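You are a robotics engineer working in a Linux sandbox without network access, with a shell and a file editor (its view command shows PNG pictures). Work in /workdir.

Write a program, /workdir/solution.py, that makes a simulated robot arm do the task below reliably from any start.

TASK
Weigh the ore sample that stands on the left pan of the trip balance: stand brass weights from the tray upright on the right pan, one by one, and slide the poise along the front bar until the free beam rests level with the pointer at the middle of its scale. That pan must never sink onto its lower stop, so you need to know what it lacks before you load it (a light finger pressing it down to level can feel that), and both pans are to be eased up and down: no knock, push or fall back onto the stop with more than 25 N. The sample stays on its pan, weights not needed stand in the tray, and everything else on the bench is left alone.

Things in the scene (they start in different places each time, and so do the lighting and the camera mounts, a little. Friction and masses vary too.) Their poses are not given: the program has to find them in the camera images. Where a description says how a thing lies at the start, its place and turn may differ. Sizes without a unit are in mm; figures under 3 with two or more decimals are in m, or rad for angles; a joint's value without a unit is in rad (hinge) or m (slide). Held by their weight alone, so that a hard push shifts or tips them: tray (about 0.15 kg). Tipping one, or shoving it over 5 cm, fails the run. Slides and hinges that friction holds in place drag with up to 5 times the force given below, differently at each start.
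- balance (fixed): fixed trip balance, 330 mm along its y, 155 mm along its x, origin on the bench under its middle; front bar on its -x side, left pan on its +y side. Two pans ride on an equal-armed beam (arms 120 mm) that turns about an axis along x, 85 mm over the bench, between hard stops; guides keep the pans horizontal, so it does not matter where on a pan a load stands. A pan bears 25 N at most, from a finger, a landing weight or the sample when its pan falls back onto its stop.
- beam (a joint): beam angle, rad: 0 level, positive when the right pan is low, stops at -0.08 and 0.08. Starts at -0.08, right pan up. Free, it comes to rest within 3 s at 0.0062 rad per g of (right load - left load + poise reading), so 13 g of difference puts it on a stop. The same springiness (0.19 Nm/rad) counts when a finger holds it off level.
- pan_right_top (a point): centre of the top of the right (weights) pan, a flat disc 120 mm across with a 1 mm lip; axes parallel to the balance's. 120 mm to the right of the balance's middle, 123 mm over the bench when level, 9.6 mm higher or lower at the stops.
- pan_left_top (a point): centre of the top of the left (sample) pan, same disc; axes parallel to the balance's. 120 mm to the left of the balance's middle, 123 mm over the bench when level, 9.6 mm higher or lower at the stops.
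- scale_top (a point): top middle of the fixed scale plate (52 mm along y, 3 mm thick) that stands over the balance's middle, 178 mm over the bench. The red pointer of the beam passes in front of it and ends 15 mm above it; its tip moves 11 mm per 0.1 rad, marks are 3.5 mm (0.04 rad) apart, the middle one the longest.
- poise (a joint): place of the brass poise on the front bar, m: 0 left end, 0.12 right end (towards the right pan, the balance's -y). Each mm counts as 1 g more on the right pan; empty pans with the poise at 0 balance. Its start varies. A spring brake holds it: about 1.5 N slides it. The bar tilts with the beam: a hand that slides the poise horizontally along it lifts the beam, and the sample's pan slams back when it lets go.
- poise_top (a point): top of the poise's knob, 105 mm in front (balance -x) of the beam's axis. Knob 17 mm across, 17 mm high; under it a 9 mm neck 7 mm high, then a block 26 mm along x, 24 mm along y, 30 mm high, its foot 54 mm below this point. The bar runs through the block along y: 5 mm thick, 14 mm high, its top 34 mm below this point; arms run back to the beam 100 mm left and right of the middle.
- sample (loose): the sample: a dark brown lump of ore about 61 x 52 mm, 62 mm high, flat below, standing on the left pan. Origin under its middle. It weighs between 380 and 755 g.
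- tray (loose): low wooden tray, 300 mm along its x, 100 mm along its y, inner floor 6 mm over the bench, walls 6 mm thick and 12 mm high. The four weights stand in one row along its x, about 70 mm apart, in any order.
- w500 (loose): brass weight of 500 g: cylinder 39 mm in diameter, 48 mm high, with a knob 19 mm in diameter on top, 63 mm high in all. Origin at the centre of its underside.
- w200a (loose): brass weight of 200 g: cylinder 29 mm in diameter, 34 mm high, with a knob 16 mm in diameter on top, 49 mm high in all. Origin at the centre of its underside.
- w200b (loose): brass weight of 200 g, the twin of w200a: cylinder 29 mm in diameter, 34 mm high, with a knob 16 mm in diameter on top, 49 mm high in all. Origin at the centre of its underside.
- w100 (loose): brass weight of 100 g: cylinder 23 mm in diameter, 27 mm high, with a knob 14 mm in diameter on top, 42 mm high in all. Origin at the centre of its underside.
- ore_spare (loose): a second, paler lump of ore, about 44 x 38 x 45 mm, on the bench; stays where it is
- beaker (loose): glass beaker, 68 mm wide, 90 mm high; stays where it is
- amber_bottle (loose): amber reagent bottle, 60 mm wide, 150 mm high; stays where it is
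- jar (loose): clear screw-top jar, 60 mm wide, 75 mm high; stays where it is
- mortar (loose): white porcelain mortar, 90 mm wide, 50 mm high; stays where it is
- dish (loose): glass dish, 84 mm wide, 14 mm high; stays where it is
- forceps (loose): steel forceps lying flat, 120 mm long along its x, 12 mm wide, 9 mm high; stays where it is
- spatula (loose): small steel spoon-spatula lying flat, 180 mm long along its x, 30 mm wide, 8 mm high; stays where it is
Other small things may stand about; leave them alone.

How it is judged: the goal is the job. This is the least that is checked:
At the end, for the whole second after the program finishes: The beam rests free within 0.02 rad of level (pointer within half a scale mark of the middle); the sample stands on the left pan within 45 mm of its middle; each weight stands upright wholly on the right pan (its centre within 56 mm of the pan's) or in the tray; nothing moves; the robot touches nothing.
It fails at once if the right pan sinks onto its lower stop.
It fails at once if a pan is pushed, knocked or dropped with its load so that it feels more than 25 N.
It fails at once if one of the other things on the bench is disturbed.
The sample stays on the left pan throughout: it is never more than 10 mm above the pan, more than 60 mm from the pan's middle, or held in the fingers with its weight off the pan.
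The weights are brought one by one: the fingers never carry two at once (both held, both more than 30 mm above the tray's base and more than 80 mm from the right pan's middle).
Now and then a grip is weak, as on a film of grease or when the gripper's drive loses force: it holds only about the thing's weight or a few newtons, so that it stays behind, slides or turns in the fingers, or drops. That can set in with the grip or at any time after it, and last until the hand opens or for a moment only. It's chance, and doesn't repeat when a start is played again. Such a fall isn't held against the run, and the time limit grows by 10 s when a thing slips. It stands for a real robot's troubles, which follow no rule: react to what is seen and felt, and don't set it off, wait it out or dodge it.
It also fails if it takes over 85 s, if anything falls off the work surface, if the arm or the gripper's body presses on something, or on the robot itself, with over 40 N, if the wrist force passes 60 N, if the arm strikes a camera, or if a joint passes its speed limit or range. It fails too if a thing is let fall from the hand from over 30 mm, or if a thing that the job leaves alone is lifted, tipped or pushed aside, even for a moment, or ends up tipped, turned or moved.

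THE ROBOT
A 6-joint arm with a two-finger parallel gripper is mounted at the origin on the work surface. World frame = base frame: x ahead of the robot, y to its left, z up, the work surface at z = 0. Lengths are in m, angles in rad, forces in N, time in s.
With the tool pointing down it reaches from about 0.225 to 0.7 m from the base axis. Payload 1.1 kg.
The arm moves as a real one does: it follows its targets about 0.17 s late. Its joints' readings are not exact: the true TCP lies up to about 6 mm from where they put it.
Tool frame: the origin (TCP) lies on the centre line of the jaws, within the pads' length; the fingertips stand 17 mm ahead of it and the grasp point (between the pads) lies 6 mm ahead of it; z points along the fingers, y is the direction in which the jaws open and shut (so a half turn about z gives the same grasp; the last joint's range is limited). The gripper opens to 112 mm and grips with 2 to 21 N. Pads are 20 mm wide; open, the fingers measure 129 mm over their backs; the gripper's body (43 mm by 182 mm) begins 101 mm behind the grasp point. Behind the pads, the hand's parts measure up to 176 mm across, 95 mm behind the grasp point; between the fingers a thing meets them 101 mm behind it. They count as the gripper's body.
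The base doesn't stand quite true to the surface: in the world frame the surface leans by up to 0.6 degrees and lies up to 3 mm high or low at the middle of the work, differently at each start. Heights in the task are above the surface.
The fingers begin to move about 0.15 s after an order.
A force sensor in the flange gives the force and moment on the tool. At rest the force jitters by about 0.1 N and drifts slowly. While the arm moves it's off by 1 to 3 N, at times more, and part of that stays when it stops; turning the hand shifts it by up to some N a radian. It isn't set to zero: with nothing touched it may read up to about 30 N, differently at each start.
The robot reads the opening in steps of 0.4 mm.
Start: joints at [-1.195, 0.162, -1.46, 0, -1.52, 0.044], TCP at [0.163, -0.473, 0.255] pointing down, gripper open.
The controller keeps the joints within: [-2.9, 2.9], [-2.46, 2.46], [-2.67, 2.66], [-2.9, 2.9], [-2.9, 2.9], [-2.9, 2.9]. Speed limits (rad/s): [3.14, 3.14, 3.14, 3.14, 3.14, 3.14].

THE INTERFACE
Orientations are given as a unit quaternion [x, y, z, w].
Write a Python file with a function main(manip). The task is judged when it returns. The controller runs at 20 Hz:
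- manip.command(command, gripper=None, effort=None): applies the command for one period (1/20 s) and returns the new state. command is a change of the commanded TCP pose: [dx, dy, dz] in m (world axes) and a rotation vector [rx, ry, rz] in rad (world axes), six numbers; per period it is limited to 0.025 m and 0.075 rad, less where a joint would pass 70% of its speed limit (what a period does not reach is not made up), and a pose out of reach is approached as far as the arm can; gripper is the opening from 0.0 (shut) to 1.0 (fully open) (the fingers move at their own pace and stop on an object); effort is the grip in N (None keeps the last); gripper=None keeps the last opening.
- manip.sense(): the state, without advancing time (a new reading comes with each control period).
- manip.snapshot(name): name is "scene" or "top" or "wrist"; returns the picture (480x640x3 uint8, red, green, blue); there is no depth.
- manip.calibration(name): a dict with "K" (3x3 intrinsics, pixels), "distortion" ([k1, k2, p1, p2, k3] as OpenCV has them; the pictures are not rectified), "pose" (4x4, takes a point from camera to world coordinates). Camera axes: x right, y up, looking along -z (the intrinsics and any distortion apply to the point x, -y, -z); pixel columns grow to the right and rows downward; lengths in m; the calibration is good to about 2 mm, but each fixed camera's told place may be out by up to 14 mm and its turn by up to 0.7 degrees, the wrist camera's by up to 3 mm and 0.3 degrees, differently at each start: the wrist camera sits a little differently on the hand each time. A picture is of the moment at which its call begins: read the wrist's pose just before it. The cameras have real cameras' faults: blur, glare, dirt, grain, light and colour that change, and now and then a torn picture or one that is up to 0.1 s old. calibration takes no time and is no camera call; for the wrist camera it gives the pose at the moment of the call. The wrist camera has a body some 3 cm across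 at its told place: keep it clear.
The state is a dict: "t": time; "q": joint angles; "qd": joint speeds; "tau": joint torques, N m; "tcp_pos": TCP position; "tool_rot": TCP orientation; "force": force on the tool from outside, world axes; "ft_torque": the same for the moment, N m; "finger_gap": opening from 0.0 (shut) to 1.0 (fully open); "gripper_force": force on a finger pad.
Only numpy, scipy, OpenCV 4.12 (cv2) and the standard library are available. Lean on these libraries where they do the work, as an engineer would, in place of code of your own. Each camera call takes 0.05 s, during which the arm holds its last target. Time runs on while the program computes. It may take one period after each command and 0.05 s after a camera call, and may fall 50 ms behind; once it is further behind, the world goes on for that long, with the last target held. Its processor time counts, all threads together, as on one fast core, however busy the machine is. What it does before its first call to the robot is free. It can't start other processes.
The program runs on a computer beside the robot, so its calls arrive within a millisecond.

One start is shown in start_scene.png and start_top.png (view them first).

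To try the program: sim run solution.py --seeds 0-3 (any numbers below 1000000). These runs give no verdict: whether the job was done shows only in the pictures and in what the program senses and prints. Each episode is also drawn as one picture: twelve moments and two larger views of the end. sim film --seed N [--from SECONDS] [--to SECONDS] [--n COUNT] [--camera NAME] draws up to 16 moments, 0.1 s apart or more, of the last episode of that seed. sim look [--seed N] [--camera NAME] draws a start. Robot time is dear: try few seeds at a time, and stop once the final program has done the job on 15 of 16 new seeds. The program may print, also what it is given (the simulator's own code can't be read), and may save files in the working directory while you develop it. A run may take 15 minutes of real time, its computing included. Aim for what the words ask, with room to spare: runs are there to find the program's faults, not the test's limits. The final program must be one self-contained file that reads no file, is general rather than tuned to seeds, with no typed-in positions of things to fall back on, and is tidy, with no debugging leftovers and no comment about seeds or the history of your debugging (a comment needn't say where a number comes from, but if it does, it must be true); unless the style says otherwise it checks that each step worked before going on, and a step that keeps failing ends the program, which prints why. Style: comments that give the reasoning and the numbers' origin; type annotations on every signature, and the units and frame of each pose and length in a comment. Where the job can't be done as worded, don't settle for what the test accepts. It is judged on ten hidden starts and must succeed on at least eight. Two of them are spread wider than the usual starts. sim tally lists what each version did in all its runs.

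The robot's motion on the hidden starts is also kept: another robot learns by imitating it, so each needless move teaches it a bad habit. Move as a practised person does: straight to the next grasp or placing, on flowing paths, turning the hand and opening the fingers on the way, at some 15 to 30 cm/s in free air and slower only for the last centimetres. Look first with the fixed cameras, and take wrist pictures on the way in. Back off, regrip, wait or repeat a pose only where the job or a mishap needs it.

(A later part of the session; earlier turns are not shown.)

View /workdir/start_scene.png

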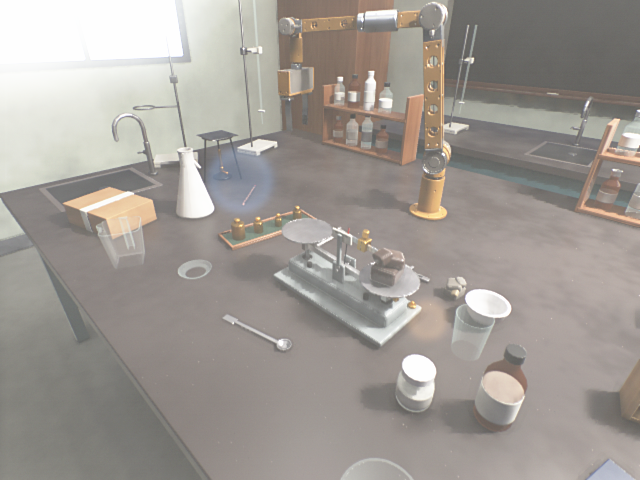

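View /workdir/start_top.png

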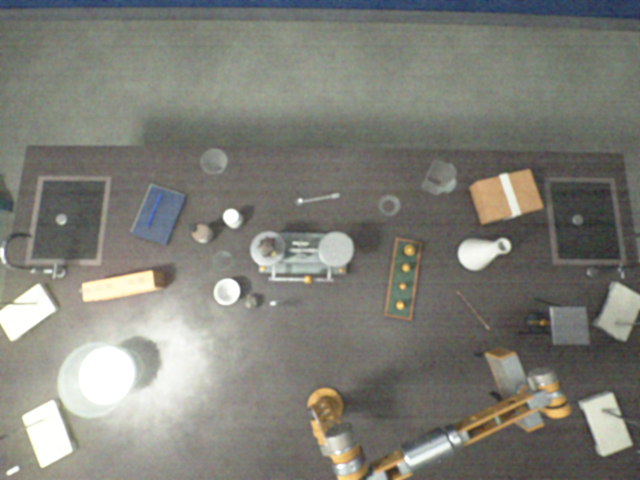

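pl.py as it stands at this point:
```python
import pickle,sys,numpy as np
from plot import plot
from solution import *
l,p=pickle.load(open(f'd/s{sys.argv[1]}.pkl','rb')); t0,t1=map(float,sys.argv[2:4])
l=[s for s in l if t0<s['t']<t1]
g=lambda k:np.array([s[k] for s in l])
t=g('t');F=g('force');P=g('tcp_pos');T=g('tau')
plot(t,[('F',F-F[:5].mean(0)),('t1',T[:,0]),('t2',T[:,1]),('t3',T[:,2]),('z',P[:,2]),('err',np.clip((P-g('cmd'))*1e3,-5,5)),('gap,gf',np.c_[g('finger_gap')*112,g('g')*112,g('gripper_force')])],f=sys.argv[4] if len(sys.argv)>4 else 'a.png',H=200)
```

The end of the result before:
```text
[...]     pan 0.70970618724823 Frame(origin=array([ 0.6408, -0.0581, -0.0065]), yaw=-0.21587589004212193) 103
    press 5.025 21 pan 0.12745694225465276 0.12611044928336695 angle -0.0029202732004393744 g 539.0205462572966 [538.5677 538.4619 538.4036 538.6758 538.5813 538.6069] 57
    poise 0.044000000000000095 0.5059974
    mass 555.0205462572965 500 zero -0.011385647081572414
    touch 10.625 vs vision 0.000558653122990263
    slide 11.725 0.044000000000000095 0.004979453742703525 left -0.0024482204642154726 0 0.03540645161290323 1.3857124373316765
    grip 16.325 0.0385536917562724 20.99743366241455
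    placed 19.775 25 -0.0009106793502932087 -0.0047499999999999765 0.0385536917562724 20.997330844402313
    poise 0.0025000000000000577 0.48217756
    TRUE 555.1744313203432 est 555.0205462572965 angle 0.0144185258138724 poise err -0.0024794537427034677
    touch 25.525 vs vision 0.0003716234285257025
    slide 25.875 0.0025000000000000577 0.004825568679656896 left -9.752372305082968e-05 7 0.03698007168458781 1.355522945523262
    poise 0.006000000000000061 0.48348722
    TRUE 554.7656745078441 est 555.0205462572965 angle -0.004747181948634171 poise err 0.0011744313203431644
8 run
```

```bash
cd /workdir; python3 -c "
import pickle,numpy as np,cv2
np.set_printoptions(precision=3,suppress=True)
for sd,a,b in ((7,16.6,18.6),(8,24.7,27.5)):
  l,p=pickle.load(open(f'd/s{sd}.pkl','rb'))
  for s in l:
    if a<s['t']<b: print(round(s['t'],2),round(s['gripper_force'],2),round(s['finger_gap']*112,1),s['force'][2].round(1),s['tcp_pos'])
"; sim film --seed 7 --from 16.7 --to 19.5 --n 12 --camera wrist;  sim film --seed 8 --from 24.8 --to 28 --n 12 --camera wrist
```

```text
16.64 0.0 41.7 0.4 [ 0.647 -0.251  0.034]
16.69 21.0 38.6 1.7 [ 0.647 -0.251  0.034]
16.74 21.0 38.6 1.1 [ 0.647 -0.251  0.034]
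16.79 21.0 38.6 1.2 [ 0.647 -0.251  0.034]
16.89 12.23 38.9 1.0 [ 0.647 -0.251  0.034]
16.94 10.51 38.9 1.2 [ 0.647 -0.251  0.034]
16.99 10.33 38.9 1.1 [ 0.647 -0.251  0.034]
17.04 10.3 38.9 0.4 [ 0.647 -0.251  0.034]
17.09 10.3 38.9 -1.1 [ 0.647 -0.251  0.034]
17.14 10.3 38.9 -1.3 [ 0.646 -0.251  0.036]
17.19 10.3 38.9 -1.2 [ 0.645 -0.251  0.042]
17.24 10.3 38.9 -1.1 [ 0.645 -0.251  0.053]
17.29 10.13 38.2 0.1 [ 0.645 -0.251  0.065]
17.34 0.0 24.8 0.2 [ 0.646 -0.251  0.081]
17.39 0.0 11.4 0.6 [ 0.646 -0.251  0.097]
17.44 0.0 3.9 -0.1 [ 0.646 -0.252  0.114]
17.49 0.0 1.6 -1.3 [ 0.647 -0.252  0.13 ]
17.54 0.0 0.4 0.7 [ 0.648 -0.252  0.145]
17.59 0.0 0.4 1.6 [ 0.648 -0.252  0.159]
17.64 0.0 0.4 0.7 [ 0.648 -0.252  0.169]
17.69 0.0 0.4 0.9 [ 0.647 -0.251  0.178]
17.74 0.0 0.4 0.8 [ 0.647 -0.25   0.183]
17.79 0.0 0.4 -0.8 [ 0.647 -0.243  0.186]
17.84 0.0 0.4 0.3 [ 0.649 -0.233  0.19 ]
17.89 0.0 0.4 0.5 [ 0.652 -0.221  0.192]
17.94 0.0 0.4 1.0 [ 0.654 -0.207  0.193]
17.99 0.0 0.4 1.5 [ 0.656 -0.192  0.193]
18.04 0.0 0.4 1.2 [ 0.659 -0.176  0.193]
18.09 0.0 0.4 -0.2 [ 0.661 -0.16   0.194]
18.19 0.0 0.4 -0.2 [ 0.666 -0.128  0.194]
18.24 0.0 0.4 1.5 [ 0.667 -0.119  0.194]
18.29 0.0 0.4 0.3 [ 0.668 -0.111  0.193]
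18.34 0.0 0.4 1.9 [ 0.668 -0.104  0.193]
18.39 0.0 0.4 1.4 [ 0.669 -0.098  0.192]
18.44 0.0 0.4 0.6 [ 0.669 -0.095  0.189]
18.49 0.0 0.4 0.7 [ 0.669 -0.093  0.186]
18.54 0.0 0.4 1.7 [ 0.669 -0.092  0.183]
24.74 0.0 31.9 3.7 [ 0.33  -0.367  0.032]
24.79 20.98 28.7 4.3 [ 0.33  -0.367  0.032]
24.84 20.98 28.7 4.5 [ 0.33  -0.367  0.032]
24.89 20.98 28.7 3.9 [ 0.33  -0.367  0.032]
24.99 11.24 28.7 5.0 [ 0.33  -0.367  0.032]
25.04 9.44 28.7 4.8 [ 0.33  -0.367  0.032]
25.09 9.25 28.7 4.6 [ 0.33  -0.367  0.032]
25.14 9.22 28.7 3.8 [ 0.33  -0.367  0.032]
25.19 9.22 28.7 2.4 [ 0.33  -0.366  0.033]
25.24 9.22 28.7 2.0 [ 0.328 -0.364  0.037]
25.29 9.22 28.7 2.0 [ 0.327 -0.363  0.044]
25.34 8.82 27.9 1.0 [ 0.327 -0.363  0.054]
25.39 11.06 14.9 2.6 [ 0.327 -0.364  0.067]
25.44 0.0 5.9 2.9 [ 0.328 -0.364  0.081]
25.49 0.0 2.0 2.8 [ 0.329 -0.365  0.097]
25.54 0.0 0.8 3.0 [ 0.33  -0.366  0.114]
25.59 0.0 0.4 3.2 [ 0.33  -0.367  0.13 ]
25.64 0.0 0.4 4.4 [ 0.331 -0.367  0.145]
25.69 0.0 0.4 5.1 [ 0.331 -0.367  0.158]
25.74 0.0 0.4 5.3 [ 0.331 -0.367  0.169]
25.79 0.0 0.4 4.8 [ 0.331 -0.367  0.177]
25.84 0.0 0.4 4.8 [ 0.331 -0.365  0.183]
25.89 0.0 0.4 4.1 [ 0.332 -0.364  0.186]
25.94 0.0 0.4 4.8 [ 0.334 -0.362  0.188]
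25.99 0.0 0.4 4.5 [ 0.337 -0.36   0.19 ]
26.04 0.0 0.4 3.7 [ 0.341 -0.358  0.191]
26.09 0.0 0.4 4.2 [ 0.347 -0.354  0.193]
26.14 0.0 0.4 3.9 [ 0.353 -0.35   0.193]
26.19 0.0 0.4 3.9 [ 0.36  -0.346  0.193]
26.24 0.0 0.4 2.8 [ 0.368 -0.34   0.194]
26.29 0.0 0.4 4.2 [ 0.377 -0.334  0.194]
26.34 0.0 0.4 4.2 [ 0.387 -0.327  0.194]
26.39 0.0 0.4 4.6 [ 0.398 -0.32   0.194]
26.44 0.0 0.4 4.0 [ 0.41  -0.312  0.194]
26.49 0.0 0.4 3.5 [ 0.422 -0.304  0.194]
26.54 0.0 0.4 4.1 [ 0.435 -0.295  0.194]
26.59 0.0 0.4 2.6 [ 0.449 -0.286  0.194]
26.64 0.0 0.4 4.2 [ 0.462 -0.276  0.194]
26.69 0.0 0.4 4.1 [ 0.476 -0.267  0.194]
26.74 0.0 0.4 3.7 [ 0.491 -0.257  0.194]
26.79 0.0 0.4 3.1 [ 0.505 -0.248  0.194]
26.84 0.0 0.4 3.3 [ 0.518 -0.238  0.194]
26.89 0.0 0.4 3.9 [ 0.532 -0.228  0.194]
26.94 0.0 0.4 4.8 [ 0.545 -0.219  0.194]
26.99 0.0 0.4 4.1 [ 0.559 -0.21   0.194]
27.09 0.0 0.4 4.4 [ 0.583 -0.192  0.194]
27.14 0.0 0.4 3.7 [ 0.589 -0.187  0.194]
27.19 0.0 0.4 4.3 [ 0.596 -0.182  0.193]
27.24 0.0 0.4 3.3 [ 0.604 -0.177  0.193]
27.29 0.0 0.4 3.0 [ 0.611 -0.172  0.192]
27.34 0.0 0.4 4.0 [ 0.619 -0.168  0.19 ]
27.39 0.0 0.4 4.0 [ 0.626 -0.163  0.187]
27.44 0.0 0.4 3.3 [ 0.631 -0.158  0.183]
picture: /workdir/pics/part_0_7.png
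picture: /workdir/pics/part_1_8.png
```

View /workdir/pics/part_0_7.png

View /workdir/pics/part_1_8.png

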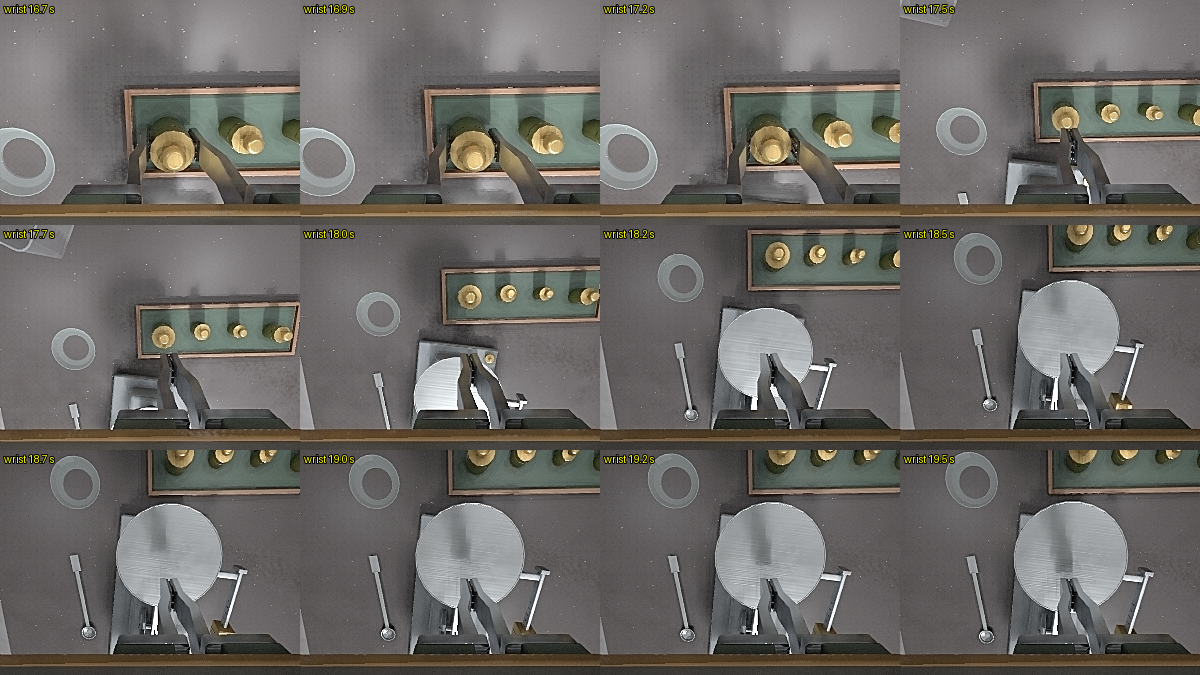

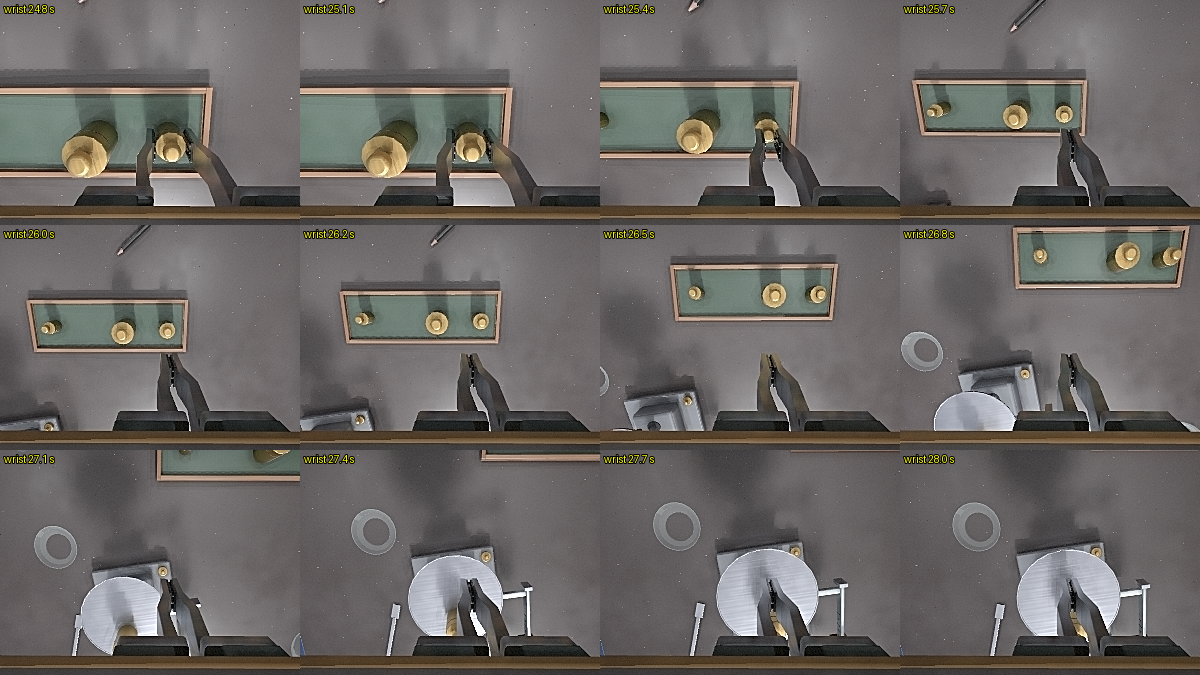

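```bash
cd /workdir; python3 pl.py 11 9 13 b.png
cp solution.py v1.py; cat > drop.py <<'E'
class _Done(Exception): pass
class _Drop:
    def __init__(s,m): s.m=m; s.n=0; s.k=None; s.at=int(abs(m.sense()['force'][1])*1e4)%24+16
    def __getattr__(s,a): return getattr(s.m,a)
    def command(s,c,g=None,e=None):
        st=s.m.sense()
        if s.k is None and st['gripper_force']>18: s.k=0; s.g=st['finger_gap']
        if s.k is not None:
            s.k+=1
            if s.k==s.at: print('DROP',st['t'],st['tcp_pos'],s.g*112)
            if s.k>=s.at: g=s.g+.05
            if s.k>s.at+5: c=np.zeros(6)
            if s.k>s.at+50: raise _Done
        return s.m.command(c,g,e)
def main(m):
    try: Job(_Drop(m)).run()
    except _Done: pass
E
cat v1.py drop.py > dbg2.py; sim run dbg2.py --seeds 12-17 | grep -E "^seed|DROP|fail"
```

View /workdir/b.png

```text
seed 12: ran (22.47 s, 0.17 s of it while the program computed)
    DROP 18.525 [ 0.42431152 -0.22063716  0.17515425] 38.5536917562724
seed 13: ran (23.1 s, 0.05 s of it while the program computed)
    DROP 19.15 [ 0.36672255 -0.33024619  0.1734724 ] 38.5536917562724
seed 14: ran (23.2 s, 0.15 s of it while the program computed)
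    DROP 19.25 [ 0.36213064 -0.29509771  0.1935158 ] 38.5536917562724
seed 15: ran (21.02 s, 0.23 s of it while the program computed)
    DROP 17.075 [ 0.52914165 -0.20342449  0.1893969 ] 28.718566308243723
seed 16: ran (20.98 s, 0.08 s of it while the program computed)
    DROP 17.0333 [ 0.60508872 -0.27182027  0.19563706] 28.718566308243723
seed 17: ran (22.62 s, 0.07 s of it while the program computed)
    DROP 18.6667 [ 0.54642885 -0.17861257  0.19400675] 28.718566308243723
seed 12 drawn, picture: /workdir/pics/film_52_12.png
seed 13 drawn, picture: /workdir/pics/film_52_13.png
seed 14 drawn, picture: /workdir/pics/film_52_14.png
seed 15 drawn, picture: /workdir/pics/film_52_15.png
seed 16 drawn, picture: /workdir/pics/film_52_16.png
seed 17 drawn, picture: /workdir/pics/film_52_17.png
```

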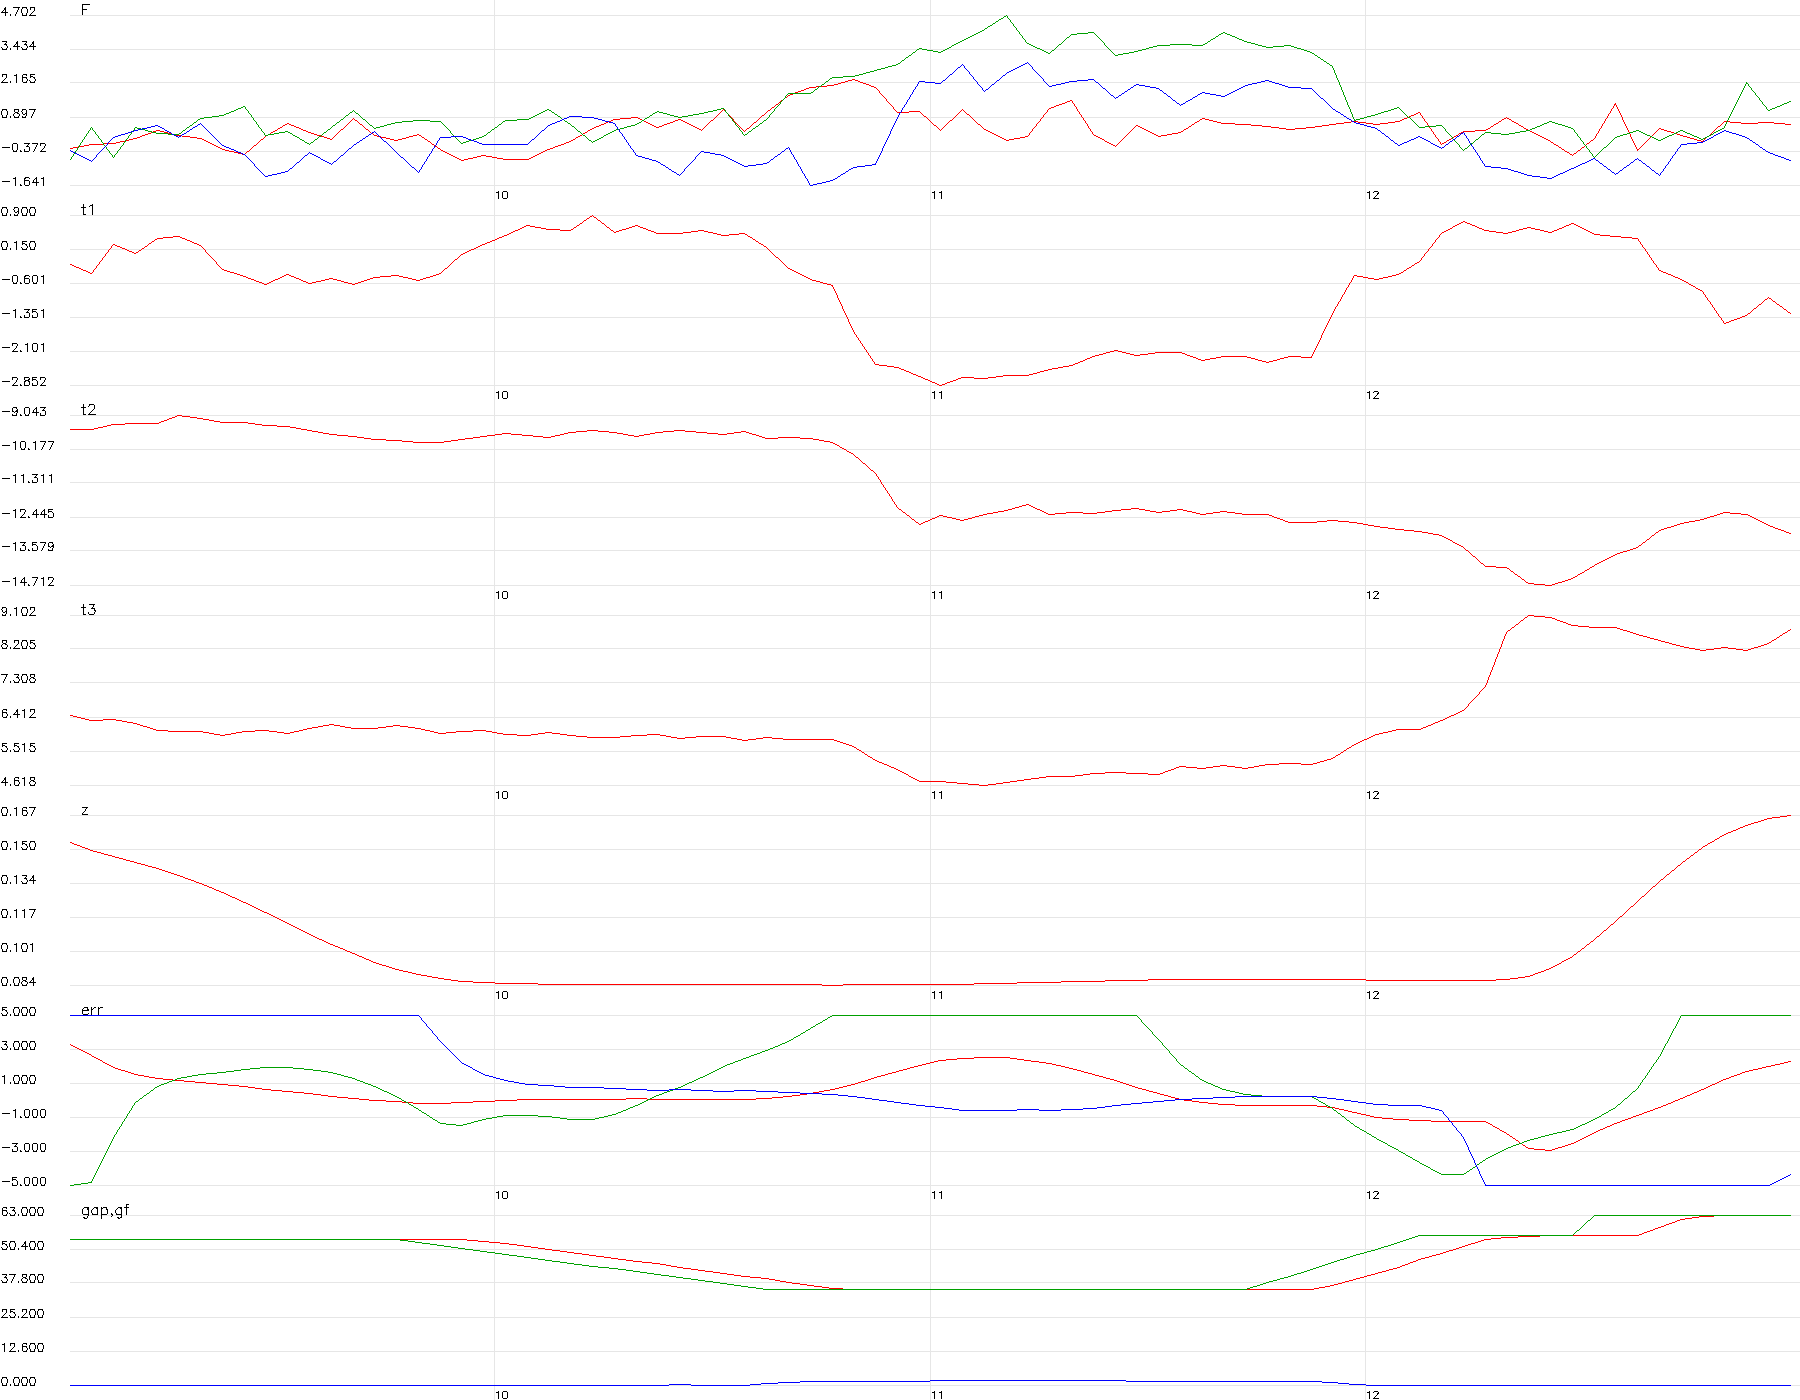

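```bash
cd /workdir; python3 -c "
import cv2,numpy as np
I=[cv2.imread(f'pics/film_52_{s}.png')[675:] for s in range(12,18)]
I=[np.hstack([i[:,:600],cv2.resize(i[120:345,800:1100],(600,450))[:i.shape[0]]]) for i in I]
cv2.imwrite('a.png',np.vstack([np.hstack(I[i:i+2]) for i in (0,2,4)]))"
```

View /workdir/a.png

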